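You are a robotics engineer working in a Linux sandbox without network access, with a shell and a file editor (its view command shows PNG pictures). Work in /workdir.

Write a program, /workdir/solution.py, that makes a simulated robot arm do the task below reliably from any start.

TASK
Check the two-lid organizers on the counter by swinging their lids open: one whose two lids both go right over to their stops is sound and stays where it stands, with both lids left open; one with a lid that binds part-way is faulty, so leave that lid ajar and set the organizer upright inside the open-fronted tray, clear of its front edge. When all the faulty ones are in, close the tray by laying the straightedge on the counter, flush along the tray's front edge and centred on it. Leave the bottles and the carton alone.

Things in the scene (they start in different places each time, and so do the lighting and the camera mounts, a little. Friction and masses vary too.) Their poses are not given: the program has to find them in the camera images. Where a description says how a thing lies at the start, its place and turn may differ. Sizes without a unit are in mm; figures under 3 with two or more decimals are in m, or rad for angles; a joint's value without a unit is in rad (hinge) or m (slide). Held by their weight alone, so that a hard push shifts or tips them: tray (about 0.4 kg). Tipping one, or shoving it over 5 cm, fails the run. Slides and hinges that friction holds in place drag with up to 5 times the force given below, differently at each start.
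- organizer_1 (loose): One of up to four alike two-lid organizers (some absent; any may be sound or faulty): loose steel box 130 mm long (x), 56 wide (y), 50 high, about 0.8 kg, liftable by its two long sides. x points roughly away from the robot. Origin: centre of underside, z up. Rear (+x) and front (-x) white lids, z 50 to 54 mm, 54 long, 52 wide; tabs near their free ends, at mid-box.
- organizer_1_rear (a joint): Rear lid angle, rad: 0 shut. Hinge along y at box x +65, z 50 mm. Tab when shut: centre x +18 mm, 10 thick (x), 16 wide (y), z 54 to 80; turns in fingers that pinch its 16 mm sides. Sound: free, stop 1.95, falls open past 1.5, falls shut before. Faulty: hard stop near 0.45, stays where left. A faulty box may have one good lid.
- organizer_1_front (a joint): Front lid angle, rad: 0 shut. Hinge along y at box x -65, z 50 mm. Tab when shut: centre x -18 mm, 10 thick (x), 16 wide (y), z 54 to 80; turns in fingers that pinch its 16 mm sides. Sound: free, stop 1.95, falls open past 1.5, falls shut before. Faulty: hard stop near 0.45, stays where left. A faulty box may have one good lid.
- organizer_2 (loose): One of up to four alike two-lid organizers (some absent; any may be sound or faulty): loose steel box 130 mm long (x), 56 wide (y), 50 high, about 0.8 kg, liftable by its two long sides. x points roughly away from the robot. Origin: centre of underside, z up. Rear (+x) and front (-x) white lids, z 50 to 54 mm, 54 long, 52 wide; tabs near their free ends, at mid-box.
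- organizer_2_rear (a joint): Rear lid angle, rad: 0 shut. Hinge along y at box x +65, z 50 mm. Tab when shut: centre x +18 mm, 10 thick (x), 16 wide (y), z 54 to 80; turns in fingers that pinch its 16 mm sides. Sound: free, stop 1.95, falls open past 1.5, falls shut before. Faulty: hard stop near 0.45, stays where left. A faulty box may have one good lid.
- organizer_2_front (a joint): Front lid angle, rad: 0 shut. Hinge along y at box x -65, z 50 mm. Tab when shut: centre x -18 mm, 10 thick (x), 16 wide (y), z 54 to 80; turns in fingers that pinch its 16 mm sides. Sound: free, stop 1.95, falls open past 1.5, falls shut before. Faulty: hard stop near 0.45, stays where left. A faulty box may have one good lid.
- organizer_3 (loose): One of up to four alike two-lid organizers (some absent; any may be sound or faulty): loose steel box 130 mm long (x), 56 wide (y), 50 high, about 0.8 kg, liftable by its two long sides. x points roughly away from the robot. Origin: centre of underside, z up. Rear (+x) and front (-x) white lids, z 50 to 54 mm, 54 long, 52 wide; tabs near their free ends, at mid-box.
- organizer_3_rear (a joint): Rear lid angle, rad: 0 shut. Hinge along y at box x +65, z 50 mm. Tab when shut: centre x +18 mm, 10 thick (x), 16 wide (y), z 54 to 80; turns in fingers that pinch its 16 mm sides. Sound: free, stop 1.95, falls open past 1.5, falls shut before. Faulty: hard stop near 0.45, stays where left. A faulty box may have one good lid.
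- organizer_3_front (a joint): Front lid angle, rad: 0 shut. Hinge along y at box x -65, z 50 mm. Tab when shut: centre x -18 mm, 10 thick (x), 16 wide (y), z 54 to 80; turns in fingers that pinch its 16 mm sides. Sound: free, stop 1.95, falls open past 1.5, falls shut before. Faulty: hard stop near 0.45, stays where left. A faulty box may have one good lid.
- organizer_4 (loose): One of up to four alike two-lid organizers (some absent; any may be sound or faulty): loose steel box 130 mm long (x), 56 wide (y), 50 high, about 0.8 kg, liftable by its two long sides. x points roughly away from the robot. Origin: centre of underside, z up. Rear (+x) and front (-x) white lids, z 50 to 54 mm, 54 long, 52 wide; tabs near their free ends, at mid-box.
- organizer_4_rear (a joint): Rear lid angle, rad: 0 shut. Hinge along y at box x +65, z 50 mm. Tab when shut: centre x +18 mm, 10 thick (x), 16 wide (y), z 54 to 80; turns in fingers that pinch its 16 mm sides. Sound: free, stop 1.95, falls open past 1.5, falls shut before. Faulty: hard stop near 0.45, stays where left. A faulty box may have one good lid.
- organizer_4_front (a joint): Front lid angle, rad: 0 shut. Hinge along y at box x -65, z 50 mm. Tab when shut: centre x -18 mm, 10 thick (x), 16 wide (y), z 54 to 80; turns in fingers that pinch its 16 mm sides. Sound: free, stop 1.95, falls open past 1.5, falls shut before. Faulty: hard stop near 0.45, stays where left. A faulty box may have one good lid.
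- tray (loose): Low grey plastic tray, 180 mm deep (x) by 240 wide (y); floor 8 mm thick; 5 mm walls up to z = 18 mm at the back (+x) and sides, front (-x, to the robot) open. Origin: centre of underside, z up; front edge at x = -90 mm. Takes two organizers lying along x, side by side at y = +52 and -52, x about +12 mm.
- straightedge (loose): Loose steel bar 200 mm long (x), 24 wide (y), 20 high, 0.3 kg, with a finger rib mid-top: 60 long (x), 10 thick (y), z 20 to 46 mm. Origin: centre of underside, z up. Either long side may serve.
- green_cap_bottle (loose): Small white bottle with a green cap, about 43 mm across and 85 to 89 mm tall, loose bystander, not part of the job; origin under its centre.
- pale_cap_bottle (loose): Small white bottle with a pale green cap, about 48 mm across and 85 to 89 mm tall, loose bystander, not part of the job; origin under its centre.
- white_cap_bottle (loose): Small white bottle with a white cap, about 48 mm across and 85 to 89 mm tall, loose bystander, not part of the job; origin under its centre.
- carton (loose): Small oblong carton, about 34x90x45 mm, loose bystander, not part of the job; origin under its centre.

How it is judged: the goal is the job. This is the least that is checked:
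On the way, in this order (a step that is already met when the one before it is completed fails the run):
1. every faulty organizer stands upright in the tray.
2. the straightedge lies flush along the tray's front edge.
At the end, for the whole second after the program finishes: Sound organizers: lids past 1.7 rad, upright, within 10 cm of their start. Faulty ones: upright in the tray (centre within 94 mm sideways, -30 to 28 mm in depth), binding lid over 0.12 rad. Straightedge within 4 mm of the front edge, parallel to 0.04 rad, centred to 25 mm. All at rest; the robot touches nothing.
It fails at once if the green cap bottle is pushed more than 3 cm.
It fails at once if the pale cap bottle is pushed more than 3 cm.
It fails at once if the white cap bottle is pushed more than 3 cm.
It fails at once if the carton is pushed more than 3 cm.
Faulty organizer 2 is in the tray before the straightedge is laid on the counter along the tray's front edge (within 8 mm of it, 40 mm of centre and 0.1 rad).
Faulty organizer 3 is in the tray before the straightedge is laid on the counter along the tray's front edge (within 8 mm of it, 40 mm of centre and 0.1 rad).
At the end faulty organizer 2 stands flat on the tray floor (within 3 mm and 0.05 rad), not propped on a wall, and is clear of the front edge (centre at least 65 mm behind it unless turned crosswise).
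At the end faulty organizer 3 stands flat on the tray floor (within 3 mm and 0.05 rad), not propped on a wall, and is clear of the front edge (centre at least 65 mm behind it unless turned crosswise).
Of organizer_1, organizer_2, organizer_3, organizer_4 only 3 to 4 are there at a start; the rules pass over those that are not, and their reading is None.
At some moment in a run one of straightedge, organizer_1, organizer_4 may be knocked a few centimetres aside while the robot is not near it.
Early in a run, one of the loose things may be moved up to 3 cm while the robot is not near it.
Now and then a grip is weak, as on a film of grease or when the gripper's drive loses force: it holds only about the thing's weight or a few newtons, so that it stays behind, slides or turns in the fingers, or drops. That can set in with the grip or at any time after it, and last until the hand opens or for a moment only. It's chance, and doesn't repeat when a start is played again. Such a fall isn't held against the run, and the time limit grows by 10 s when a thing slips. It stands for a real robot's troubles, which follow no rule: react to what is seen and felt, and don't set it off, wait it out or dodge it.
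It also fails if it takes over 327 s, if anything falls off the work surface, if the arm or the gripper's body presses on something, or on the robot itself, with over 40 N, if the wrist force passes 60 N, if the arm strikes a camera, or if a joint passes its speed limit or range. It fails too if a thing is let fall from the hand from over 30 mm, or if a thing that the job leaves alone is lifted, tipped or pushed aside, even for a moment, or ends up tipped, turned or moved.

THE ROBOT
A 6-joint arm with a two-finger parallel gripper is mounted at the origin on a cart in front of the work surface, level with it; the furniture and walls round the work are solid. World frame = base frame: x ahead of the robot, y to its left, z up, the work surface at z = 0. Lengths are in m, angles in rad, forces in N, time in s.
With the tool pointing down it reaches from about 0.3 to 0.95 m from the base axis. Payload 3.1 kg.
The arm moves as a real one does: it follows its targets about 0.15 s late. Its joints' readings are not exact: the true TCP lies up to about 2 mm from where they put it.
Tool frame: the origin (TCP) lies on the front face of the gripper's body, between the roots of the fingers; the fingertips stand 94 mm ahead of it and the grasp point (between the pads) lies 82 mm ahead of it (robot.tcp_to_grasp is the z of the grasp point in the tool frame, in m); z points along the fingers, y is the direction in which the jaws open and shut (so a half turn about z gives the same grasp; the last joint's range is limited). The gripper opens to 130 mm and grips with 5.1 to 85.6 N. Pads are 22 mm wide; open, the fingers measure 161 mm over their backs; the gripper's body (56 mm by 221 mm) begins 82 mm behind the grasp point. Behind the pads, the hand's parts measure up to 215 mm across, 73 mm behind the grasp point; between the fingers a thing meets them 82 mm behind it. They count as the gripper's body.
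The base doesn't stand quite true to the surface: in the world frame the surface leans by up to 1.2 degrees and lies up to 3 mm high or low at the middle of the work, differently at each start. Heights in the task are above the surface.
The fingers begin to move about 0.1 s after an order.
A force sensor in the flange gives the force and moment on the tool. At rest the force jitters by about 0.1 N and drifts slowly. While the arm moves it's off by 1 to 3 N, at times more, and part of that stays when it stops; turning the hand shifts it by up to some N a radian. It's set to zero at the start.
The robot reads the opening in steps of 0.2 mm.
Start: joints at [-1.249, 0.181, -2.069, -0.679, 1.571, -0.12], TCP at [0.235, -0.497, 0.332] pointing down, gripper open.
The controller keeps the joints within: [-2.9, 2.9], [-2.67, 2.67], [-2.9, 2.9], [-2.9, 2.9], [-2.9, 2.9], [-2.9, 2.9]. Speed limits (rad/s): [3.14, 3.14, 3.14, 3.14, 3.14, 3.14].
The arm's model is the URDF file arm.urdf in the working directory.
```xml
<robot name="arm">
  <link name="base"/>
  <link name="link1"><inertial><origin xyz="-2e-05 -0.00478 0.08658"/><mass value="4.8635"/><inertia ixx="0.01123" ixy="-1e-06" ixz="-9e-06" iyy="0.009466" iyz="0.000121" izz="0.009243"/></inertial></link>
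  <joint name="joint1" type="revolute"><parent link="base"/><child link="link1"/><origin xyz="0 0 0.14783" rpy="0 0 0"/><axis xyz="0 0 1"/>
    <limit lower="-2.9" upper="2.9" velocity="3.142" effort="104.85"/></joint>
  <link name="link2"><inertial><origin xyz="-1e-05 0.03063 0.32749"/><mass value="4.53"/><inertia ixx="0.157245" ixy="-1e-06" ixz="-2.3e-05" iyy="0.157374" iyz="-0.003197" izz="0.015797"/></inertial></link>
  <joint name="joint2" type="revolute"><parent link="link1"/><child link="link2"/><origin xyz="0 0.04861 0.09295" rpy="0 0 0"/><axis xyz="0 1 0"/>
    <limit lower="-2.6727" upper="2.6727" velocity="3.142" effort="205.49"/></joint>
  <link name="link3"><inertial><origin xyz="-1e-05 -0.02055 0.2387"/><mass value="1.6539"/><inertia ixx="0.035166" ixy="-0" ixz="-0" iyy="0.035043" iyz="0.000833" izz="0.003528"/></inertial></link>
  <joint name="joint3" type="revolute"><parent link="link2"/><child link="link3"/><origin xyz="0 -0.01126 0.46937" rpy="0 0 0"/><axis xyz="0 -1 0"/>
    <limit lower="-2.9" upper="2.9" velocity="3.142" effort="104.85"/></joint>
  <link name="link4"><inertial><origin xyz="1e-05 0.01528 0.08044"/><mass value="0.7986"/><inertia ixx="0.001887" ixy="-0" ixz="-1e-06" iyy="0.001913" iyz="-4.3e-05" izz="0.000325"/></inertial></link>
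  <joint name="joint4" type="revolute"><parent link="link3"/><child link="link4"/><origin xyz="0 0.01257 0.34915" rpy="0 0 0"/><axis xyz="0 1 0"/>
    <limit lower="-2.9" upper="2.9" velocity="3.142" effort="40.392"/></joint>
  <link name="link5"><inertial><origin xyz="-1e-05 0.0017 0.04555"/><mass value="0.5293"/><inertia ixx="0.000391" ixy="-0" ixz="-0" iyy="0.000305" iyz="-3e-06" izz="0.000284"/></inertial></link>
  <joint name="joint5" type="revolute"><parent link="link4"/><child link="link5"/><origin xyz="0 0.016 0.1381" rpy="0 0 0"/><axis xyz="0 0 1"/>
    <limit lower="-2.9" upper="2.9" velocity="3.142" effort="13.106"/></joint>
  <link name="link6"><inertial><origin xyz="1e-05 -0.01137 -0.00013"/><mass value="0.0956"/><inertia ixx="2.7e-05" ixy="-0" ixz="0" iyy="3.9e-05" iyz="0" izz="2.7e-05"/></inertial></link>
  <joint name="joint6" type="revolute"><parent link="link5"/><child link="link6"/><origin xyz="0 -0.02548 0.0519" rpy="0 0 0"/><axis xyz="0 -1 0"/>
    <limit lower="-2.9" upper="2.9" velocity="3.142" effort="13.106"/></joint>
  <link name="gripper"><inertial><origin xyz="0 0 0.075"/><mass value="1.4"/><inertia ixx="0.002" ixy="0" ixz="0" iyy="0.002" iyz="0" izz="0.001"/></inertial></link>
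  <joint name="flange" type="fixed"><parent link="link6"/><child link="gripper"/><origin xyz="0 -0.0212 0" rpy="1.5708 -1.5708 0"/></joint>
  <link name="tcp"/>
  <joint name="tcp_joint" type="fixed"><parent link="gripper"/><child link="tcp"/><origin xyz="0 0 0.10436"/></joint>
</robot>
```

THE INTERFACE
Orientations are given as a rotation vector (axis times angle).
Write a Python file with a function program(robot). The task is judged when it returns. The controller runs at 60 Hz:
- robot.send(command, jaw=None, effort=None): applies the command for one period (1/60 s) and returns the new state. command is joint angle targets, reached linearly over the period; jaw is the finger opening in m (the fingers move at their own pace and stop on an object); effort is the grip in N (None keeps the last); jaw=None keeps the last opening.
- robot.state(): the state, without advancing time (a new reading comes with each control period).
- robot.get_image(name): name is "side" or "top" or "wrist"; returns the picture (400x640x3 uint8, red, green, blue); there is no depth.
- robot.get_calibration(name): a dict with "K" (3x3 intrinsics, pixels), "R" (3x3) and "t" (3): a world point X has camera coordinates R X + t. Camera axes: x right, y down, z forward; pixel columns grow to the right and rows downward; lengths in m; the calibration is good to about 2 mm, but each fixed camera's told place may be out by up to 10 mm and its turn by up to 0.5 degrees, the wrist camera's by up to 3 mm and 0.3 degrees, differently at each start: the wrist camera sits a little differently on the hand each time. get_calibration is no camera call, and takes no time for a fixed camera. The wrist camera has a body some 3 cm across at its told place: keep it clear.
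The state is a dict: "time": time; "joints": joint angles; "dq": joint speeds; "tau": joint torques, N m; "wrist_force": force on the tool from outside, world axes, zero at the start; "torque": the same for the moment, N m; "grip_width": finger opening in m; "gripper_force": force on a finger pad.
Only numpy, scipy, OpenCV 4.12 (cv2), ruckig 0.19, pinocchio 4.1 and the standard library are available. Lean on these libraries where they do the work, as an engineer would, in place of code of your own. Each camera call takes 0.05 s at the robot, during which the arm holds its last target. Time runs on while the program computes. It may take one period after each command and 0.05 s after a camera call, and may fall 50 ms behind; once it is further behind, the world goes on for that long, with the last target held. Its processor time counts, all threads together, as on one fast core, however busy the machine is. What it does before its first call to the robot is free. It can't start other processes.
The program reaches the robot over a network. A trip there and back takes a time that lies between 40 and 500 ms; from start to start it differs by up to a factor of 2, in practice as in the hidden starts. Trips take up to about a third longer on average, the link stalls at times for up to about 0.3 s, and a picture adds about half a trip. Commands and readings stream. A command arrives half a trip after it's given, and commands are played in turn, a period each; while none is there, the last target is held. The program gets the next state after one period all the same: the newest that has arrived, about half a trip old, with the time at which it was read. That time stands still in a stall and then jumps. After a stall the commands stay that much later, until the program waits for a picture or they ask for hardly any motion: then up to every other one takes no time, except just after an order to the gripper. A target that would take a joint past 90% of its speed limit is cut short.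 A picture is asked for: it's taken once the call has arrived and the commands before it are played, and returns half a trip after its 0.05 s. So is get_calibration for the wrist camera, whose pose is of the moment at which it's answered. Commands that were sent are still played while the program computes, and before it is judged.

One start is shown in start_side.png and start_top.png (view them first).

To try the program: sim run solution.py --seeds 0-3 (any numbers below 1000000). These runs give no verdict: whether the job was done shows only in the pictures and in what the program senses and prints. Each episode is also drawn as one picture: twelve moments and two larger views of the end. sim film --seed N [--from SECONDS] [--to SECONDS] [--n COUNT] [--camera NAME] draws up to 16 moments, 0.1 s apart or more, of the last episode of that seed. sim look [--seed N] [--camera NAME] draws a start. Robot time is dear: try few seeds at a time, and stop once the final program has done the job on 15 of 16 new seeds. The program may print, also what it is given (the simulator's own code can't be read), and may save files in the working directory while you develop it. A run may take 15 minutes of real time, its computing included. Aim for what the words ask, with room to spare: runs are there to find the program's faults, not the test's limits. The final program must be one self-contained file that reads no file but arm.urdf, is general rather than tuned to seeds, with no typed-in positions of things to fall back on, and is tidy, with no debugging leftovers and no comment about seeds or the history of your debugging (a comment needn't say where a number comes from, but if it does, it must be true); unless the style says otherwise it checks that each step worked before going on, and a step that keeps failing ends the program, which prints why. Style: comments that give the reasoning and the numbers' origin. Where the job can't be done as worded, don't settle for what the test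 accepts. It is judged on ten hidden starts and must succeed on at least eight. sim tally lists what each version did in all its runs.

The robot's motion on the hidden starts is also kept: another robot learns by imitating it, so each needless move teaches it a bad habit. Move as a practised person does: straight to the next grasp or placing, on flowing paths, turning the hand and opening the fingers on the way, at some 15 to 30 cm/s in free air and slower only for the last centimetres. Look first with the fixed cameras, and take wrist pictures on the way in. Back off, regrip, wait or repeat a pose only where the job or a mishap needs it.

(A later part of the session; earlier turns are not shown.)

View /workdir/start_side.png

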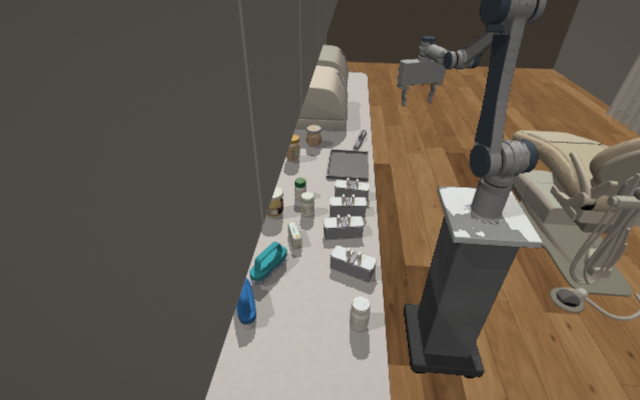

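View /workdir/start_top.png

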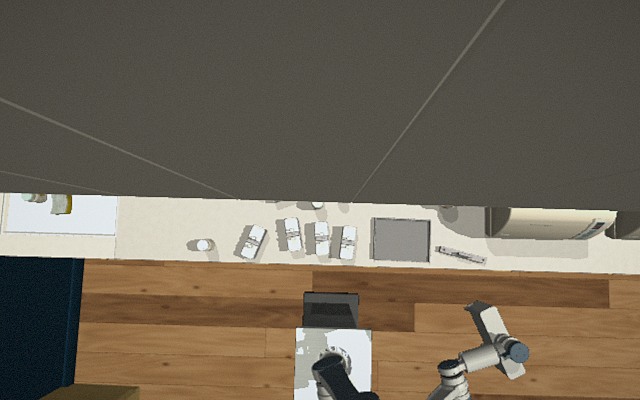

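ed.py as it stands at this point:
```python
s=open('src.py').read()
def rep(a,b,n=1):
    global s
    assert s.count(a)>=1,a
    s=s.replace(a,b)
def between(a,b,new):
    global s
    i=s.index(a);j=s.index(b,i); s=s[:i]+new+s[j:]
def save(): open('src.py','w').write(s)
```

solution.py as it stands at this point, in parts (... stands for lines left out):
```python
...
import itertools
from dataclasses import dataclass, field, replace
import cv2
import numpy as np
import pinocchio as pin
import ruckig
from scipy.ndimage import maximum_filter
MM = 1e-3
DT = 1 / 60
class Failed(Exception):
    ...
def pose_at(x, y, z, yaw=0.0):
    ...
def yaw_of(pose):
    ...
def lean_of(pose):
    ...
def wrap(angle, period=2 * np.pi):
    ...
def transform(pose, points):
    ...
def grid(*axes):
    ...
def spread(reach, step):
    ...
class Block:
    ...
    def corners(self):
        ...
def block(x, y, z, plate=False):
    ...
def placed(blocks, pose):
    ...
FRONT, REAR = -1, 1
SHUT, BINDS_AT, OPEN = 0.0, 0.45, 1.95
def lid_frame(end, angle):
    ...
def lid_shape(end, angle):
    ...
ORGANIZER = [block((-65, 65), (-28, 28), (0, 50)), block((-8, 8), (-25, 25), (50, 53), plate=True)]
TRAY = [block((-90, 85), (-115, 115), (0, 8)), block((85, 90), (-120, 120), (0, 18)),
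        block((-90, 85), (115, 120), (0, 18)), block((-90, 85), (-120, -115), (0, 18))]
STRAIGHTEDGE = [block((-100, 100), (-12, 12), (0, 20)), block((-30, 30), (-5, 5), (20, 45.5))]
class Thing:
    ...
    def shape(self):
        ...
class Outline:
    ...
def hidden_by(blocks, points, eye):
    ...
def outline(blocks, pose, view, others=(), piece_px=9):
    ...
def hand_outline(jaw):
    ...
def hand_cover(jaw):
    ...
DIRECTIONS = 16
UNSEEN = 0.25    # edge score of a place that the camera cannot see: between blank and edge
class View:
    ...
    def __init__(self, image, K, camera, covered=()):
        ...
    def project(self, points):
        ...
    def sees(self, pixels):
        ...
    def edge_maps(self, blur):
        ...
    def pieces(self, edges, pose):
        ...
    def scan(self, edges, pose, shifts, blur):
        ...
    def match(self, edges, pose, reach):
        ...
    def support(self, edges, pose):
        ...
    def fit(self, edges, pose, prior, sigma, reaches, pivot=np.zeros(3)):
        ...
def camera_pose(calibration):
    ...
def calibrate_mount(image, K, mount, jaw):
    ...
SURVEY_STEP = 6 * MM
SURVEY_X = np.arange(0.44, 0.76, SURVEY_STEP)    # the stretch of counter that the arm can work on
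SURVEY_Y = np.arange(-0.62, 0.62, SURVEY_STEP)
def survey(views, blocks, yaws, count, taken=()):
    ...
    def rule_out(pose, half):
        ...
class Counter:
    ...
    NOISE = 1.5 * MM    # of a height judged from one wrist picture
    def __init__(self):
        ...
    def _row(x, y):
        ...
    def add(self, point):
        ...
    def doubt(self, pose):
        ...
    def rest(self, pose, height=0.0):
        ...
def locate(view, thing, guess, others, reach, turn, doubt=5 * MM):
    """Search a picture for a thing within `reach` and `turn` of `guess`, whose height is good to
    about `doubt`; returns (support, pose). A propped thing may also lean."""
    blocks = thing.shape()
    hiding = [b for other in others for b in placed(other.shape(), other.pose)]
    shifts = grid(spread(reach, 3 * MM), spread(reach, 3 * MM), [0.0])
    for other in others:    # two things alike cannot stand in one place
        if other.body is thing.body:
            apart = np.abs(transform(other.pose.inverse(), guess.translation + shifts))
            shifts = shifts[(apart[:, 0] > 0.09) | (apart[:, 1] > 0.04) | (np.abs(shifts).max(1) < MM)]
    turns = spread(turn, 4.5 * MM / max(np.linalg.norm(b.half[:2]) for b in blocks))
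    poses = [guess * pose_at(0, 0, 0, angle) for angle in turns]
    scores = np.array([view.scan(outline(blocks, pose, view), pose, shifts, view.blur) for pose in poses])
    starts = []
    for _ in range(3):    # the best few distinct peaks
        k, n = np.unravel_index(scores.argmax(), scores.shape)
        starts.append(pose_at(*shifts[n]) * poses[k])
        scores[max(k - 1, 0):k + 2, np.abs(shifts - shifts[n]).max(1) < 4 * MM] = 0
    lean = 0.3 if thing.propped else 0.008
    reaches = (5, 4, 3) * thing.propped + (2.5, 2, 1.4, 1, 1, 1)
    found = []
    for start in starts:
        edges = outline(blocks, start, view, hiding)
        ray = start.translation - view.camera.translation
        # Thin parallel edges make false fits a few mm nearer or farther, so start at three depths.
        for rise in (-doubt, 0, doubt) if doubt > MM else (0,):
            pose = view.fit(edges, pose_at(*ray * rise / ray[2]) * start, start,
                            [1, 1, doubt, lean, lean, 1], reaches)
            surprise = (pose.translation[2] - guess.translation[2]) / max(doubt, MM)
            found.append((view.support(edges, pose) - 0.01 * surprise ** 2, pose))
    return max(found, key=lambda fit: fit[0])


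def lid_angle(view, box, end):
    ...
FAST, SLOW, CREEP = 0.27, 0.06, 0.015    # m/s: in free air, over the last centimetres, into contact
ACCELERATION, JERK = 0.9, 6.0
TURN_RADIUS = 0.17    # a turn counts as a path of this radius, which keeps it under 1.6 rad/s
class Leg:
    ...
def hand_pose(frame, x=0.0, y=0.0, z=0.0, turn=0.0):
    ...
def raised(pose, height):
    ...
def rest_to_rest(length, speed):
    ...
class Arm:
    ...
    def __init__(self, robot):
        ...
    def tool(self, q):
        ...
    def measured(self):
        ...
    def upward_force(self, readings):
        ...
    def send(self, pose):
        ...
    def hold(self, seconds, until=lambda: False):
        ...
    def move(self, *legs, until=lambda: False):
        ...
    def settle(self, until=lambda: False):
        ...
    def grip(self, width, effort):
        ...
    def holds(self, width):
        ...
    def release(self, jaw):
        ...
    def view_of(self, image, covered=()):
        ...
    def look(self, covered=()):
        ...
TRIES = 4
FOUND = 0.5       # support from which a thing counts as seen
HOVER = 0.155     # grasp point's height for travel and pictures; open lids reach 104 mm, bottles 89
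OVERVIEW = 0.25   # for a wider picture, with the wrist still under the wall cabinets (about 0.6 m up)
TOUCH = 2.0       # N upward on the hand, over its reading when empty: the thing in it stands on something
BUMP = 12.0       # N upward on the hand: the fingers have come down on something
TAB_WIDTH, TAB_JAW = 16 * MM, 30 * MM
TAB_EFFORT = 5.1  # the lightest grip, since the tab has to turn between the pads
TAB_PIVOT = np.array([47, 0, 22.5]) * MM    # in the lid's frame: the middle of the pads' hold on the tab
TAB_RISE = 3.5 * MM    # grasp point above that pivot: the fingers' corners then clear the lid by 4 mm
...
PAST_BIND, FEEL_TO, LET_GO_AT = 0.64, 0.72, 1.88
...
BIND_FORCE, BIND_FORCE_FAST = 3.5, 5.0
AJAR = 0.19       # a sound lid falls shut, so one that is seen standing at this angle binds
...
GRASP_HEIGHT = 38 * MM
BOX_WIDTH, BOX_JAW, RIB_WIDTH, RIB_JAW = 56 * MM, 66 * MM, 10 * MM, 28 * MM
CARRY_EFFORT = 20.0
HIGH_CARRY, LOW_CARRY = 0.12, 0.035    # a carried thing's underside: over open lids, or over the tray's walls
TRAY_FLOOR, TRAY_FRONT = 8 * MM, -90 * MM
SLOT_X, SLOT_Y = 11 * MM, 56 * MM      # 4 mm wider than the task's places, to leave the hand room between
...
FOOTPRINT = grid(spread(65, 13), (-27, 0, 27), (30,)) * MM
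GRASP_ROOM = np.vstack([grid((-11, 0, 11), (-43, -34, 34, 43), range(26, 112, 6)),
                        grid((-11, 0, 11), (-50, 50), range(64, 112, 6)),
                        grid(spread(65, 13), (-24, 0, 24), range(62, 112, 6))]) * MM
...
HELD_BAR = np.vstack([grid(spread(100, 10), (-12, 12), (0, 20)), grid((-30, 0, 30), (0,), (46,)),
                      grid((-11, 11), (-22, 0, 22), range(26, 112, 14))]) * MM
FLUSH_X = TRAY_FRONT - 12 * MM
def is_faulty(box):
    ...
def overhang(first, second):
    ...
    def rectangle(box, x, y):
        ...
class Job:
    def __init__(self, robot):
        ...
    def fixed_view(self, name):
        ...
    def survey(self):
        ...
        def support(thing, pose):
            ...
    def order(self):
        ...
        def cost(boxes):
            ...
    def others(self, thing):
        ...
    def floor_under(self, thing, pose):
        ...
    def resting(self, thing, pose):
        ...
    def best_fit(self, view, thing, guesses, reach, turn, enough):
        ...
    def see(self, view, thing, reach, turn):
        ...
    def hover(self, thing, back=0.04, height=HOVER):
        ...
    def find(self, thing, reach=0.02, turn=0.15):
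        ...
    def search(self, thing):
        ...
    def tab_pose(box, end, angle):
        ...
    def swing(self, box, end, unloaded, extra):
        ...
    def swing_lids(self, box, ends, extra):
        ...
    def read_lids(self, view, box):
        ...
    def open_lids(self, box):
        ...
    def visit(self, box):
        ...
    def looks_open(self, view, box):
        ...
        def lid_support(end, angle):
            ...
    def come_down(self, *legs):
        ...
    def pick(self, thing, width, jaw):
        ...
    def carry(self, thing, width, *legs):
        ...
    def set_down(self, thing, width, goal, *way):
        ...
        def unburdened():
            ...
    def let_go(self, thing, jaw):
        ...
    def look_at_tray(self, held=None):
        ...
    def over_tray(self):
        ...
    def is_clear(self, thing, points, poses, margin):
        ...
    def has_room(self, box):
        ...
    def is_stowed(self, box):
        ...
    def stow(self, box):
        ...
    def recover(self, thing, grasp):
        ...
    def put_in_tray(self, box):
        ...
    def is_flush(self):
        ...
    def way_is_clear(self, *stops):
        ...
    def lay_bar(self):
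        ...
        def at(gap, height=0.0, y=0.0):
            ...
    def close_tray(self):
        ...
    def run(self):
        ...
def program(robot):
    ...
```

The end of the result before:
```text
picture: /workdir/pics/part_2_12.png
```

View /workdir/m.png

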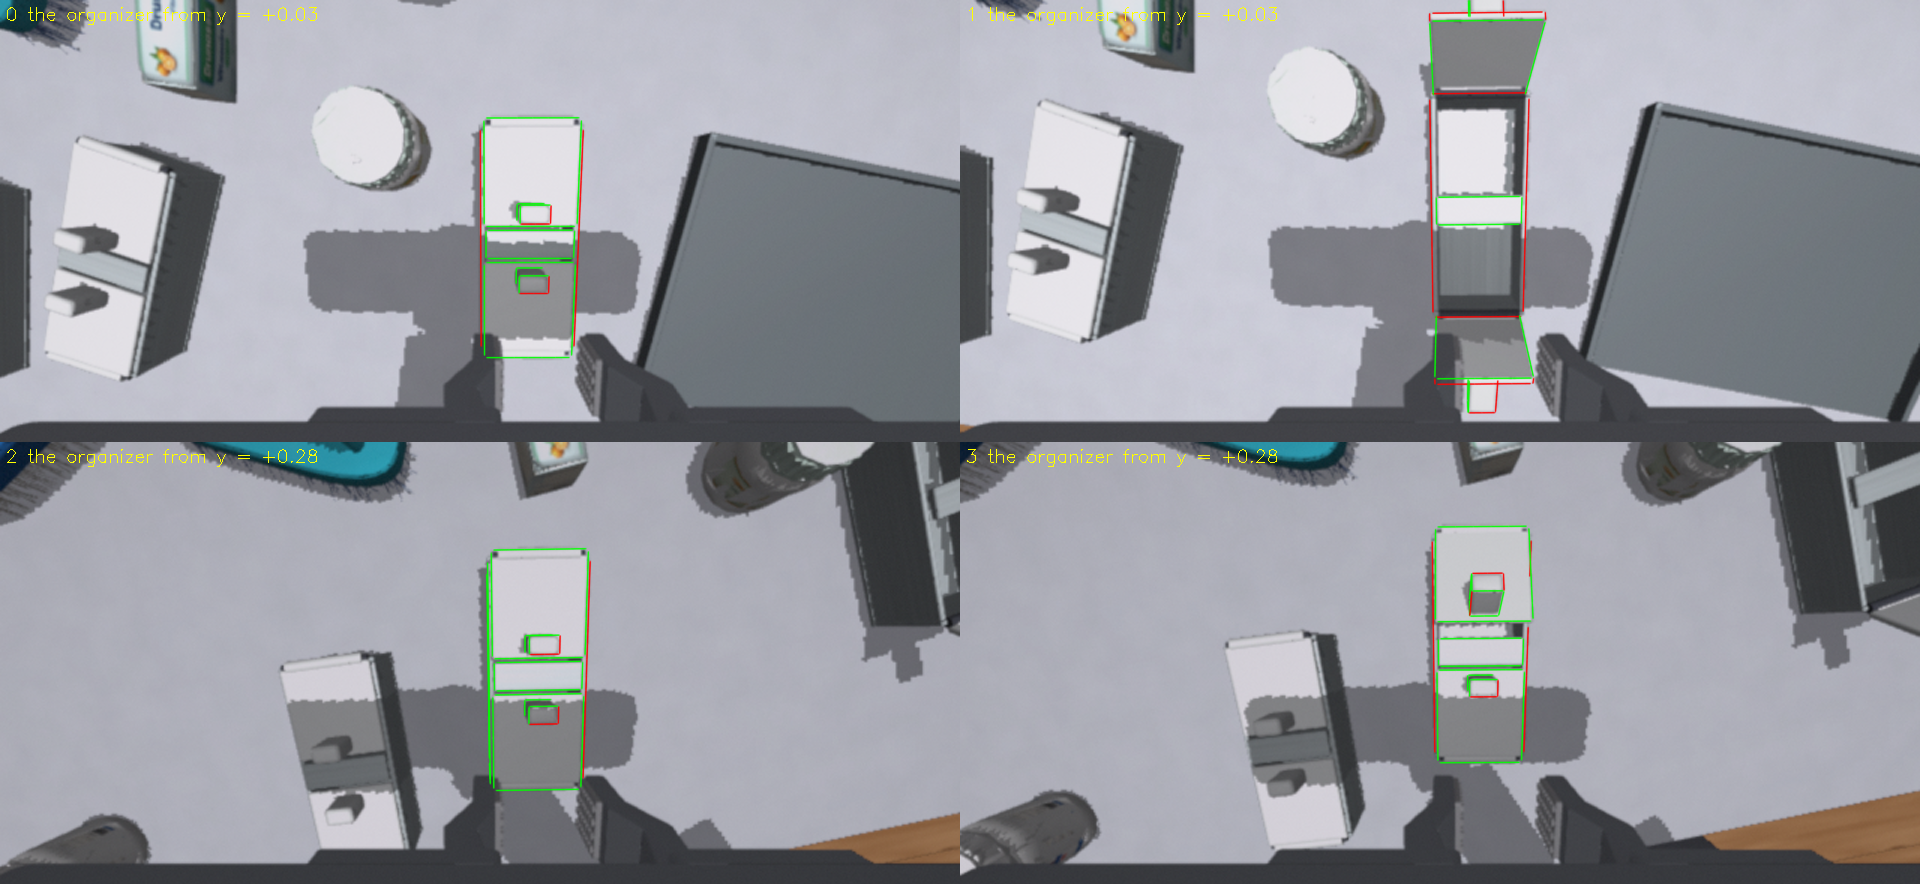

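```bash
cd /workdir; python3 - <<'E'
from ed import *
rep("reaches = (5, 4, 3) * thing.propped + (2.5, 2, 1.4, 1, 1, 1)","reaches = ((5, 4, 3) if thing.propped else ()) + (2.5, 2, 1.4, 1, 1, 1)")
save()
E
sed -n '425,2000p' src.py
```

```text

def lid_angle(view, box, end):
    """The angle at which a lid best matches the picture: shut, ajar or at its stop.
    Only edges parallel to the hinge count, since the others slide along themselves as it turns."""
    body, supports = placed(box.body, box.pose), {}
    for angle in [SHUT, *np.arange(0.1, 0.61, 0.025), OPEN]:
        edges = outline(lid_shape(end, angle), box.pose, view, body, piece_px=6)
        step = np.abs(edges.stop - edges.start)
        off_hinge = np.linalg.norm(edges.start[:, ::2] - lid_frame(end, 0).translation[::2], axis=1) > 0.02
        keep = (step[:, 1] > step[:, 0] + step[:, 2]) & off_hinge
        supports[angle] = view.support(Outline(edges.start[keep], edges.stop[keep], edges.bright[keep]), box.pose)
    print('   lid', end, np.round(np.array(list(supports.values())) * 100).astype(int))  #DEV
    # The tab's faces look alike from above, so the angle that was felt or last seen gets a head start.
    return float(max(supports, key=lambda angle: supports[angle] + 0.2 * (abs(angle - box.lids[end]) < 0.18)))


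# ---------------------------------------------------------------------------------- the arm

FAST, SLOW, CREEP = 0.27, 0.06, 0.015    # m/s: in free air, over the last centimetres, into contact
ACCELERATION, JERK = 0.9, 6.0
TURN_RADIUS = 0.17    # a turn counts as a path of this radius, which keeps it under 1.6 rad/s


@dataclass
class Leg:
    """A straight stretch of a move. It sets off while the one before is braking, by the share `blend`."""
    goal: np.ndarray
    speed: float = FAST
    blend: float = 1.0


def hand_pose(frame, x=0.0, y=0.0, z=0.0, turn=0.0):
    """The hand pose at a point of a thing's frame, turned with the thing."""
    return np.append(frame.act(np.array([x, y, z])), yaw_of(frame) + turn)


def raised(pose, height):
    return pose + [0, 0, height, 0]


def rest_to_rest(length, speed):
    """Share of a path covered at each period, and the number of periods that speeding up takes."""
    request, trajectory = ruckig.InputParameter(1), ruckig.Trajectory(1)
    request.target_position = [length]
    request.max_velocity, request.max_acceleration, request.max_jerk = [speed], [ACCELERATION], [JERK]
    ruckig.Ruckig(1).calculate(request, trajectory)
    samples = [trajectory.at_time(t) for t in np.arange(DT, trajectory.duration + DT, DT)]
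    share, rate = (np.array([s[k][0] for s in samples]) for k in (0, 1))
    return share / length, int(np.argmax(rate > 0.97 * rate.max())) + 1


class Arm:
    """Moves the hand, always pointing down, and takes its pictures."""

    def __init__(self, robot):
        self.robot, self.state = robot, robot.state()
        self.model = pin.buildModelFromUrdf('arm.urdf')
        self.data, self.tcp = self.model.createData(), self.model.getFrameId('tcp')
        self.q = np.array(self.state['joints'])
        self.target = self.measured()
        self.jaw = self.effort = None
        self.lifts = [self.state['wrist_force'][2]]
        calibration = robot.get_calibration('wrist')
        image = robot.get_image('wrist')
        self.K = calibration['K']
        told = self.tool(self.q).inverse() * camera_pose(calibration)
        self.mount = calibrate_mount(image, self.K, told, self.state['grip_width'])
        self.view = self.view_of(image)    # the latest wrist picture

    def tool(self, q):
        pin.framesForwardKinematics(self.model, self.data, np.asarray(q))
        return self.data.oMf[self.tcp].copy()

    def measured(self):
        return hand_pose(self.tool(self.state['joints']), z=self.robot.tcp_to_grasp)

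    def upward_force(self, readings):
        """Mean of the last few readings; of the sensor's axes the vertical one wanders least."""
        return np.mean(self.lifts[-readings:])

    def send(self, pose):
        """Command a hand pose for one period; Newton steps from the last joints keep the arm's posture."""
        x, y, z, yaw = pose
        goal = pose_at(x, y, z + self.robot.tcp_to_grasp, yaw) * pin.SE3(np.diag([1.0, -1, -1]), np.zeros(3))
        for _ in range(3):
            error = pin.log6(self.tool(self.q).actInv(goal)).vector
            self.q = self.q + np.linalg.solve(pin.computeFrameJacobian(self.model, self.data, self.q, self.tcp), error)
        self.target = np.array(pose)
        self.state = self.robot.send(self.q, jaw=self.jaw, effort=self.effort)
        self.lifts.append(self.state['wrist_force'][2])

    def hold(self, seconds, until=lambda: False):
        for _ in range(round(seconds / DT)):
            if until():
                return True
            self.send(self.target)
        return until()

    def move(self, *legs, until=lambda: False):
        """Run the legs as one flowing path by adding up their overlapping motions.
        If `until` comes true on the way, brake and return True."""
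        origin, parts, end, ramp = self.target, [], 0, 0
        for leg in legs:
            step = leg.goal - origin
            length = max(np.linalg.norm(step[:3]), TURN_RADIUS * abs(step[3]))
            if length > 0.1 * MM:
                share, new_ramp = rest_to_rest(length, leg.speed)
                begin = end - round(leg.blend * min(ramp, new_ramp))
                parts.append((begin, share, step))
                origin, end, ramp = leg.goal, begin + len(share), new_ramp
        path = np.tile(self.target, (end, 1))
        for begin, share, step in parts:
            path[begin:] += np.outer(np.pad(share, (0, end - begin - len(share)), 'edge'), step)
        for pose in path:
            rate = pose - self.target
            self.send(pose)
            if until():
                periods = int(np.linalg.norm(rate[:3]) / DT ** 2 / (2 * ACCELERATION))
                for k in range(periods, 0, -1):
                    self.send(self.target + rate * k / (periods + 1))
                return True
        return False

    def settle(self, until=lambda: False):
        """Wait for the readings to catch up with the last command; True if `until` comes true first."""
        self.hold(1.0, lambda: until() or np.linalg.norm((self.measured() - self.target)[:3]) < 0.4 * MM)
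        return until()

    def grip(self, width, effort):
        """Close on something `width` wide; True if it is there."""
        self.jaw, self.effort = max(width - 12 * MM, 0.0), effort
        self.hold(1.5, lambda: self.state['grip_width'] < width + 1.5 * MM
                  and (self.state['gripper_force'] > 1.0 or not self.holds(width)))
        return self.holds(width)

    def holds(self, width):
        return self.state['grip_width'] > width - 4 * MM

    def release(self, jaw):
        self.jaw = jaw
        self.hold(0.2)    # the fingers start 0.1 s after the order, and the arm lags too

    def view_of(self, image, covered=()):
        self.state = self.robot.state()
        tool = self.tool(self.state['joints'])
        return View(image, self.K, tool * self.mount,
                    [*covered, *(transform(tool, part) for part in hand_cover(self.state['grip_width']))])

    def look(self, covered=()):
        self.hold(0.25)    # the lagging arm comes to rest, so that the joints read after the picture hold for it
        self.view = self.view_of(self.robot.get_image('wrist'), covered)
        return self.view


# ---------------------------------------------------------------------------------- the job

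TRIES = 4
FOUND = 0.5       # support from which a thing counts as seen
HOVER = 0.155     # grasp point's height for travel and pictures; open lids reach 104 mm, bottles 89
OVERVIEW = 0.25   # for a wider picture, with the wrist still under the wall cabinets (about 0.6 m up)
TOUCH = 2.0       # N upward on the hand, over its reading when empty: the thing in it stands on something
BUMP = 12.0       # N upward on the hand: the fingers have come down on something

TAB_WIDTH, TAB_JAW = 16 * MM, 30 * MM
TAB_EFFORT = 5.1  # the lightest grip, since the tab has to turn between the pads
TAB_PIVOT = np.array([47, 0, 22.5]) * MM    # in the lid's frame: the middle of the pads' hold on the tab
TAB_RISE = 3.5 * MM    # grasp point above that pivot: the fingers' corners then clear the lid by 4 mm
# A lid is led slowly to FEEL_TO, and on to LET_GO_AT once the arm has passed PAST_BIND unhindered.
PAST_BIND, FEEL_TO, LET_GO_AT = 0.64, 0.72, 1.88
# At a bound lid the hand starts to lift one end of the 0.8 kg box. That was measured to pull it down
# by 5 to 8 N, against up to 2 N for a free lid led slowly and 4 N while speeding up.
BIND_FORCE, BIND_FORCE_FAST = 3.5, 5.0
AJAR = 0.19       # a sound lid falls shut, so one that is seen standing at this angle binds

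# Fingertips 26 mm up: over the tray's walls and the bar's body, and the hand's body over open lids.
GRASP_HEIGHT = 38 * MM
BOX_WIDTH, BOX_JAW, RIB_WIDTH, RIB_JAW = 56 * MM, 66 * MM, 10 * MM, 28 * MM
CARRY_EFFORT = 20.0
HIGH_CARRY, LOW_CARRY = 0.12, 0.035    # a carried thing's underside: over open lids, or over the tray's walls
TRAY_FLOOR, TRAY_FRONT = 8 * MM, -90 * MM
SLOT_X, SLOT_Y = 11 * MM, 56 * MM      # 4 mm wider than the task's places, to leave the hand room between
# Points in an organizer's frame: its rim, and the space that the open fingers and the box pass on the
# way down and up. A finger is 10 mm thick up to 29 mm from its tip and 17 mm higher up (see hand_outline).
FOOTPRINT = grid(spread(65, 13), (-27, 0, 27), (30,)) * MM
GRASP_ROOM = np.vstack([grid((-11, 0, 11), (-43, -34, 34, 43), range(26, 112, 6)),
                        grid((-11, 0, 11), (-50, 50), range(64, 112, 6)),
                        grid(spread(65, 13), (-24, 0, 24), range(62, 112, 6))]) * MM
# Points in the straightedge's frame: the bar, its rib and the fingers on it.
HELD_BAR = np.vstack([grid(spread(100, 10), (-12, 12), (0, 20)), grid((-30, 0, 30), (0,), (46,)),
                      grid((-11, 11), (-22, 0, 22), range(26, 112, 14))]) * MM
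FLUSH_X = TRAY_FRONT - 12 * MM


def is_faulty(box):
    return any(AJAR <= angle < OPEN for angle in box.lids.values())


def overhang(first, second):
    """Area (mm2) by which the open lids of one organizer would stand over another, or its finger room."""
    def rectangle(box, x, y):
        return cv2.convexHull((transform(box.pose, grid((-x, x), (-y, y), (0,)) * MM)[:, :2] / MM).astype('f4'))
    lids = [rectangle(first, 92, 28), rectangle(first, 114, 10)]
    room = [rectangle(second, 65, 30), rectangle(second, 15, 52)]
    return sum(cv2.intersectConvexConvex(a, b)[0] for a, b in itertools.product(lids, room))


class Job:
    def __init__(self, robot):
        self.robot = robot
        self.fixed = [self.fixed_view('side'), self.fixed_view('top')]
        self.arm, self.counter = Arm(robot), Counter()
        self.tray = Thing('the tray', TRAY)
        self.bar = Thing('the straightedge', STRAIGHTEDGE)
        self.boxes, self.in_tray = [], []
        self.tray_seen = False    # from close by
        self.dropped = False      # something has fallen, perhaps on something else
        self.empty_hand = 0.0     # upward force read just before the last grasp

    # ------------------------------------------------------------------------------ finding things

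    def fixed_view(self, name):
        calibration = self.robot.get_calibration(name)
        return View(self.robot.get_image(name), calibration['K'], camera_pose(calibration))

    def survey(self):
        """Rough poses of everything, from the pictures taken before the arm moves."""
        def support(thing, pose):
            # Fitted closely, the real things were measured at 0.7 or more, look-alikes at 0.5 or less.
            s = np.mean([locate(view, thing, pose, self.boxes, 0.021, 0.08, MM)[0] for view in self.fixed])  #DEV
            print('survey', thing.name, round(s, 2), np.round(hand_pose(pose), 3)); return s  #DEV
            return np.mean([locate(view, thing, pose, self.boxes, 0.021, 0.08, MM)[0] for view in self.fixed])

        found = survey(self.fixed, TRAY, spread(0.3, 0.06), 3)
        self.tray.pose = next((pose for pose in found if support(self.tray, pose) > 0.6), found[0])
        shut = {FRONT: SHUT, REAR: SHUT}
        sample = Thing('an organizer', ORGANIZER, lids=shut)
        for pose in survey(self.fixed, sample.shape(), spread(0.72, 0.12), 5, [(self.tray.pose, (0.10, 0.13))]):
            if len(self.boxes) < 4 and support(sample, pose) > 0.6:
                self.boxes.append(Thing(f'the organizer from y = {pose.translation[1]:+.2f}', ORGANIZER, pose, dict(shut)))
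        if len(self.boxes) < 3:
            raise Failed('the fixed cameras show fewer than three organizers')
        # The thin bar is easily confused with other long edges, so the wrist picture has a say too.
        view = self.arm.view
        taken = [(self.tray.pose, (0.13, 0.14))] + [(box.pose, (0.10, 0.06)) for box in self.boxes]
        found = survey(self.fixed + [view], STRAIGHTEDGE, np.arange(0, np.pi, 0.09), 3, taken)
        fits = (locate(view, self.bar, pose, [], 0.04, 0.1, 8 * MM) for pose in found)
        self.bar.pose = next((pose for score, pose in fits if score > 0.62), found[0])
        print('bar', np.round(hand_pose(self.bar.pose), 3), np.round(hand_pose(found[0]), 3))  #DEV

    def order(self):
        """Work along the row, but never let open lids stand over an organizer still to be handled."""
        def cost(boxes):
            stops = [self.tray.pose.translation] + [box.pose.translation for box in boxes]
            travel = np.linalg.norm(np.diff(stops, axis=0), axis=1).sum()
            return travel + 0.01 * sum(overhang(a, b) for a, b in itertools.combinations(boxes, 2))
        return min(itertools.permutations(self.boxes), key=cost)

    def others(self, thing):
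        return [other for other in self.boxes + [self.bar] if other is not thing]

    def floor_under(self, thing, pose):
        """Height above the counter of what a thing would stand on at `pose`."""
        x, y, _ = self.tray.pose.actInv(pose.translation)
        return TRAY_FLOOR * (thing is not self.tray and abs(x) < 90 * MM and abs(y) < 120 * MM)

    def resting(self, thing, pose):
        return self.counter.rest(pose, self.floor_under(thing, pose))

    def best_fit(self, view, thing, guesses, reach, turn, enough):
        """(support, pose, lids) of the best fit. If the lids as believed do not fit well `enough`,
        they are also tried as having bound or fallen shut."""
        choices = [dict.fromkeys([angle, SHUT, min(angle, BINDS_AT)]) for angle in thing.lids.values()]
        # The bar's outline says too little about its distance: it is taken to lie on the counter.
        doubt = 0.015 if thing.propped else 0.3 * MM if thing is self.bar else self.counter.doubt(thing.pose)
        fits = []
        for angles, guess in itertools.product(itertools.product(*choices), guesses):
            trial = replace(thing, lids=dict(zip(thing.lids, angles)))
            fits.append((*locate(view, trial, guess, self.others(thing), reach, turn, doubt), trial.lids))
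< truncated lines 279-413 >
...f to turn: pull harder next time.
                self.swing_lids(box, shut, 0.5 * attempt)
                self.read_lids(self.find(box, 0.03), box)
        raise Failed(f'a lid of {box.name} stays neither open nor ajar')

    def visit(self, box):
        """Go to an organizer and find it; it may have been knocked a few centimetres since last seen."""
        self.arm.jaw = TAB_JAW
        self.arm.move(Leg(self.hover(box)))
        view = self.find(box, 0.07, 0.5)
        if any(box.lids.values()):
            self.read_lids(view, box)

    def looks_open(self, view, box):
        """Whether a sound organizer's lids still show open in a fixed camera's picture."""
        support, pose = locate(view, box, box.pose, self.others(box), 0.08, 0.5)
        hiding = placed(box.body, pose)

        def lid_support(end, angle):
            return view.support(outline(lid_shape(end, angle), pose, view, hiding, piece_px=5), pose)
        print('  final', round(support, 2), np.round((pose.translation - box.pose.translation) * 1000), [[round(float(lid_support(e, a)), 2) for a in (OPEN, SHUT)] for e in box.lids])  #DEV
        return support > FOUND and all(lid_support(end, OPEN) > lid_support(end, SHUT) for end in box.lids)

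    # ------------------------------------------------------------------------------ carrying

    def come_down(self, *legs):
        """Move in to a grasp; False if the fingers land on something instead."""
        free = self.arm.upward_force(8)
        if self.arm.move(*legs, until=lambda: self.arm.upward_force(2) - free > BUMP):
            print('  BUMP')  #DEV
            self.arm.move(Leg(raised(self.arm.measured(), 0.01)))
            return False
        return True

    def pick(self, thing, width, jaw):
        """Grasp a thing at its middle; returns the hand's pose, or None after a miss."""
        arm = self.arm
        grasp = np.append(thing.pose.act(np.array([0, 0, GRASP_HEIGHT])), self.hover(thing)[3])
        arm.jaw = jaw + 0.05 * lean_of(thing.pose) * thing.propped    # a leaning thing is wider
        # Straight down from above the tabs and open lids.
        lined_up = [Leg(raised(grasp, 0.08))] if thing.lids else []
        if self.come_down(*lined_up, Leg(raised(grasp, 0.03)), Leg(grasp, SLOW)):
            self.empty_hand = arm.upward_force(12)
            if arm.grip(width, CARRY_EFFORT):
                return grasp
        self.let_go(thing, jaw)
        return None

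    def carry(self, thing, width, *legs):
        """Move with a thing in hand; False if it was lost on the way. Either way its pose is kept up."""
        arm = self.arm
        lost = arm.move(*legs, until=lambda: not arm.holds(width))
        print('  LOST', np.round(arm.measured(), 3)) if lost else 0  #DEV
        where = arm.measured() if lost else arm.target
        thing.pose, thing.propped = pose_at(*raised(where, -GRASP_HEIGHT)), False
        return not lost

    def set_down(self, thing, width, goal, *way):
        """Take a thing along `way` and lower it until it presses on its place; False if it is lost first."""
        arm = self.arm
        TRACE.append([])  #DEV

        def unburdened():
            TRACE[-1].append((arm.state['time'], arm.target[2] - goal[2], arm.measured()[2] - goal[2], *arm.state['wrist_force'], arm.state['grip_width'], arm.state['gripper_force']))  #DEV
            off = arm.measured() - goal
            arrived = np.linalg.norm(off[:2]) < 0.008 and off[2] < 0.028    # it may hang low, by a pad's length
            return (arrived and arm.upward_force(2) > self.empty_hand + TOUCH) or not arm.holds(width)

        touched = (arm.move(*way, Leg(raised(goal, 4 * MM), SLOW), Leg(raised(goal, -1.5 * MM), CREEP),
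                            until=unburdened) or arm.settle(unburdened))
        print('  set down', touched, np.round((arm.measured() - goal) * 1000, 1))  #DEV
        held = arm.holds(width)
        if touched and held:    # the commands have run on ahead of the readings: take back the excess
            arm.move(Leg(np.r_[arm.target[:2], arm.measured()[2], arm.target[3]], SLOW))
        thing.pose, thing.propped = pose_at(*raised(arm.target if held else arm.measured(), -GRASP_HEIGHT)), False
        return held

    def let_go(self, thing, jaw):
        """Open the fingers, and go straight up to where the camera sees the thing."""
        arm = self.arm
        arm.release(jaw)
        over = self.hover(thing, 0.055, 0.18)
        arm.move(Leg(np.r_[arm.target[:2], max(over[2] - 0.035, arm.target[2]), arm.target[3]]), Leg(over))

    def look_at_tray(self, held=None):
        """Fix the tray's pose from above its middle; it may have been moved since the survey."""
        covered = [b.corners() for b in placed(held.shape(), held.pose)] if held else []
        if not self.see(self.arm.look(covered), self.tray, 0.07, 0.25):
            raise Failed('the tray is not to be seen')
        self.tray_seen = True

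    def over_tray(self):
        return hand_pose(self.counter.rest(self.tray.pose), -0.015, 0, HIGH_CARRY + GRASP_HEIGHT)

    def is_clear(self, thing, points, poses, margin):
        """Whether points of a thing's frame stay `margin` away from everything else known, at all these poses."""
        swept = np.vstack([transform(pose, points) for pose in poses])
        return not any((np.abs(transform(b.pose.inverse(), swept)) < b.half + margin).all(1).any()
                       for other in self.others(thing) for b in placed(other.shape(), other.pose))

    def has_room(self, box):
        """A knock or a fall may have left a neighbour where a finger has to go. If so, slide the faulty
        organizer clear by its tab, the shortest way but not back towards the bottles, and return False."""
        for other in self.boxes:
            if other is not box and np.linalg.norm(other.pose.translation - box.pose.translation) < 0.19:
                self.see(self.arm.view, other, 0.06, 0.4)
        if self.is_clear(box, GRASP_ROOM, [box.pose], 1.5 * MM):
            return True
        for dx, dy in sorted(grid(np.arange(-6, 1) * 0.01, spread(0.04, 0.005)), key=np.linalg.norm):
            way = [box.pose * pose_at(share * dx, share * dy, 0) for share in (0.3, 0.65, 1)]
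            walls = np.abs(transform(self.tray.pose.inverse() * way[-1], FOOTPRINT)[:, :2]) < [92 * MM, 122 * MM]
            if (way[-1].translation[0] > SURVEY_X[0] + 0.02 and walls.all(1).any() <= bool(self.floor_under(box, box.pose))
                    and self.is_clear(box, GRASP_ROOM, way[-1:], 5 * MM) and self.is_clear(box, FOOTPRINT, way, -MM)):
                break
        else:
            raise Failed(f'there is no room for the fingers round {box.name}')
        print(f'sliding {box.name} clear of its neighbour')
        print('  by', dx, dy)  #DEV
        arm = self.arm
        end = min(box.lids, key=lambda end: (box.lids[end] == OPEN, -box.lids[end]))    # the ajar lid, if any
        tab, arm.jaw = self.tab_pose(box, end, box.lids[end]), TAB_JAW
        if self.come_down(Leg(raised(tab, 0.035)), Leg(tab, SLOW)) and arm.grip(TAB_WIDTH, 2 * CARRY_EFFORT):
            # The box was seen to rock by up to 7 mm before it slid, so the hand goes that much farther.
            shift = way[-1].translation - box.pose.translation
            arm.move(Leg(tab + np.append(shift * (1 + 7 * MM / np.linalg.norm(shift)), 0), SLOW))
            arm.hold(0.15)
            box.pose = way[-1]
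        self.let_go(box, TAB_JAW)
        self.read_lids(self.find(box, 0.04, 0.3), box)
        return False

    # ------------------------------------------------------------------------------ the tray

    def is_stowed(self, box):
        """Flat on the tray's floor, well clear of its front edge, and leaving the other half free."""
        x, y, _ = transform(self.tray.pose.inverse() * box.pose, ORGANIZER[0].corners()).T / MM
        print('  in tray', np.round(hand_pose(self.tray.pose.actInv(box.pose)) * 1000, 1))  #DEV
        room = len(self.in_tray) == 2 or y.min() > 5 or y.max() < -5
        return not box.propped and -75 < x.min() and x.max() < 85 and np.abs(y).max() < 113 and room

    def stow(self, box):
        """One attempt at taking an organizer to its place; ends with a picture of where it is."""
        grasp = self.pick(box, BOX_WIDTH, BOX_JAW)
        if grasp is None:
            return self.find(box)
        # Beside the one that is in already. The first goes to the far side, so that the second need not
        # be carried over it, unless it has fallen into the tray.
        beside = next((other for other in self.in_tray if other is not box), box)
        y = -np.sign(self.tray.pose.actInv(beside.pose.translation)[1]) * SLOT_Y
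        if beside is box and self.floor_under(box, box.pose):
            y = -y
        way = [Leg(np.r_[grasp[:2], max(self.over_tray()[2], grasp[2] + 0.05) + 5 * MM, grasp[3]])]
        if not self.tray_seen:
            if not self.carry(box, BOX_WIDTH, *way, Leg(self.over_tray(), blend=0.8)):
                return self.recover(box, grasp)
            self.look_at_tray(box)
            way = []
        goal = hand_pose(self.tray.pose, SLOT_X, y, TRAY_FLOOR + GRASP_HEIGHT)
        way += [Leg(raised(goal, HIGH_CARRY - TRAY_FLOOR), blend=0.8), Leg(raised(goal, 0.02), blend=0.8)]
        if not self.set_down(box, BOX_WIDTH, goal, *way):
            return self.recover(box, grasp)
        self.let_go(box, BOX_JAW)
        return self.find(box)

    def recover(self, thing, grasp):
        """Find a thing that has left the hand. If it never left the counter it is where it was."""
        print(f'{thing.name} slipped from the fingers')
        self.arm.jaw = TAB_JAW    # narrow fingers hide less of the picture
        if np.linalg.norm(thing.pose.translation[:2] - grasp[:2]) < 0.01:
            self.arm.move(Leg(self.hover(thing, 0.055, 0.17)))
            return self.find(thing, 0.04, 0.4)
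        self.dropped = True
        return self.search(thing)

    def put_in_tray(self, box):
        for _ in range(TRIES + 1):
            if not self.has_room(box):
                continue
            view = self.stow(box)
            self.read_lids(view, box)
            if self.floor_under(box, box.pose):
                self.see(view, self.tray, 0.03, 0.15)    # a clear sight of it, and a fall may have shifted it
            if self.is_stowed(box):
                return self.open_lids(box)               # in case the binding lid was jolted shut
        raise Failed(f'{box.name} could not be set in the tray')

    def is_flush(self):
        x, y, _, yaw = hand_pose(self.tray.pose.inverse() * self.bar.pose)
        print('  bar', np.round([(x - FLUSH_X) * 1000, y * 1000, wrap(yaw - np.pi / 2, np.pi) * 1000], 1))  #DEV
        return (not self.bar.propped and abs(x - FLUSH_X) < 2.5 * MM and abs(y) < 15 * MM
                and abs(wrap(yaw - np.pi / 2, np.pi)) < 0.025)

    def way_is_clear(self, *stops):
        """Whether the held straightedge passes every organizer by 1 cm on its way through these hand poses."""
        poses = [pose_at(*raised(pose, -GRASP_HEIGHT))
                 for a, b in itertools.pairwise(stops) for pose in np.linspace(a, b, 30)]
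        return self.is_clear(self.bar, HELD_BAR, poses, 0.01)

    def lay_bar(self):
        """One attempt at laying the straightedge; ends with a picture of where it is."""
        arm, bar = self.arm, self.bar
        grasp = self.pick(bar, RIB_WIDTH, RIB_JAW)
        if grasp is None:
            return self.find(bar)
        turn = np.copysign(np.pi / 2, grasp[3] - yaw_of(self.tray.pose))

        def at(gap, height=0.0, y=0.0):
            return hand_pose(self.counter.rest(self.tray.pose), FLUSH_X - gap, y, GRASP_HEIGHT + height, turn)

        # Keep low if the organizers allow: straight there, or lined up first and in along the tray's front.
        up, over = raised(grasp, LOW_CARRY), at(6 * MM, LOW_CARRY)
        lined_up = at(6 * MM, LOW_CARRY, 0.7 * self.tray.pose.actInv(grasp[:3])[1])
        stops = next((s for s in ([up, over], [up, lined_up, over]) if not bar.propped and self.way_is_clear(*s)), None)
        if stops is None:    # over the top, and down 22 mm out, past any open front lid's tab
            high = at(22 * MM, HIGH_CARRY)
            stops = [np.r_[grasp[:2], max(high[2], up[2]), grasp[3]], high, at(22 * MM, LOW_CARRY)]
        print('  carry', len(stops), np.round(stops[0][2], 3))  #DEV
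        way = [Leg(stop, blend=0.8) for stop in stops] + [Leg(at(4 * MM, 0.018))]
        # Having felt the counter, ease off it and slide to 2 mm past the edge as seen,
        # so that the bar ends up touching the tray whichever way the sight errs.
        if not (self.set_down(bar, RIB_WIDTH, at(4 * MM), *way)
                and self.carry(bar, RIB_WIDTH, Leg(raised(arm.target, 1.5 * MM), SLOW),
                               Leg(np.r_[at(-2 * MM)[:2], arm.target[2] + MM, at(0)[3]], CREEP))):
            return self.recover(bar, grasp)
        arm.hold(0.15)
        self.let_go(bar, RIB_JAW)
        return self.find(bar)

    def close_tray(self):
        self.arm.jaw = RIB_JAW
        if not self.tray_seen:
            self.arm.move(Leg(self.over_tray()))
            self.look_at_tray()
        self.arm.move(Leg(self.hover(self.bar)))
        self.find(self.bar, 0.08, 0.6)
        for _ in range(TRIES):
            view = self.lay_bar()
            if np.linalg.norm(self.bar.pose.translation - self.tray.pose.translation) < 0.15:
                self.see(view, self.tray, 0.01, 0.05)
            if self.is_flush():
                return
        raise Failed('the straightedge could not be laid flush')

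    def run(self):
        self.survey()
        for box in self.order():
            self.visit(box)
            self.open_lids(box)
            print(box.name, 'is faulty' if is_faulty(box) else 'is sound')
            if is_faulty(box):
                if len(self.in_tray) == 2:
                    raise Failed('a third organizer is faulty, and the tray takes only two')
                self.in_tray.append(box)
                self.dropped = False
                self.put_in_tray(box)
                first = self.in_tray[0]
                if self.dropped and first is not box:    # it may have fallen on the first
                    self.visit(first)
                    self.open_lids(first) if self.is_stowed(first) else self.put_in_tray(first)
        self.close_tray()
        # A knock may have thrown a sound organizer's lid shut; the side camera shows that without a move.
        view = self.fixed_view('side')
        for box in self.boxes:
            if box not in self.in_tray and not self.looks_open(view, box):
                self.visit(box)
                self.open_lids(box)


def program(robot):
    cv2.setNumThreads(1)    # processor time counts for all threads together
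    try:
        Job(robot).run()
        print('done')
    except Failed as reason:
        print('stopped:', reason)
```

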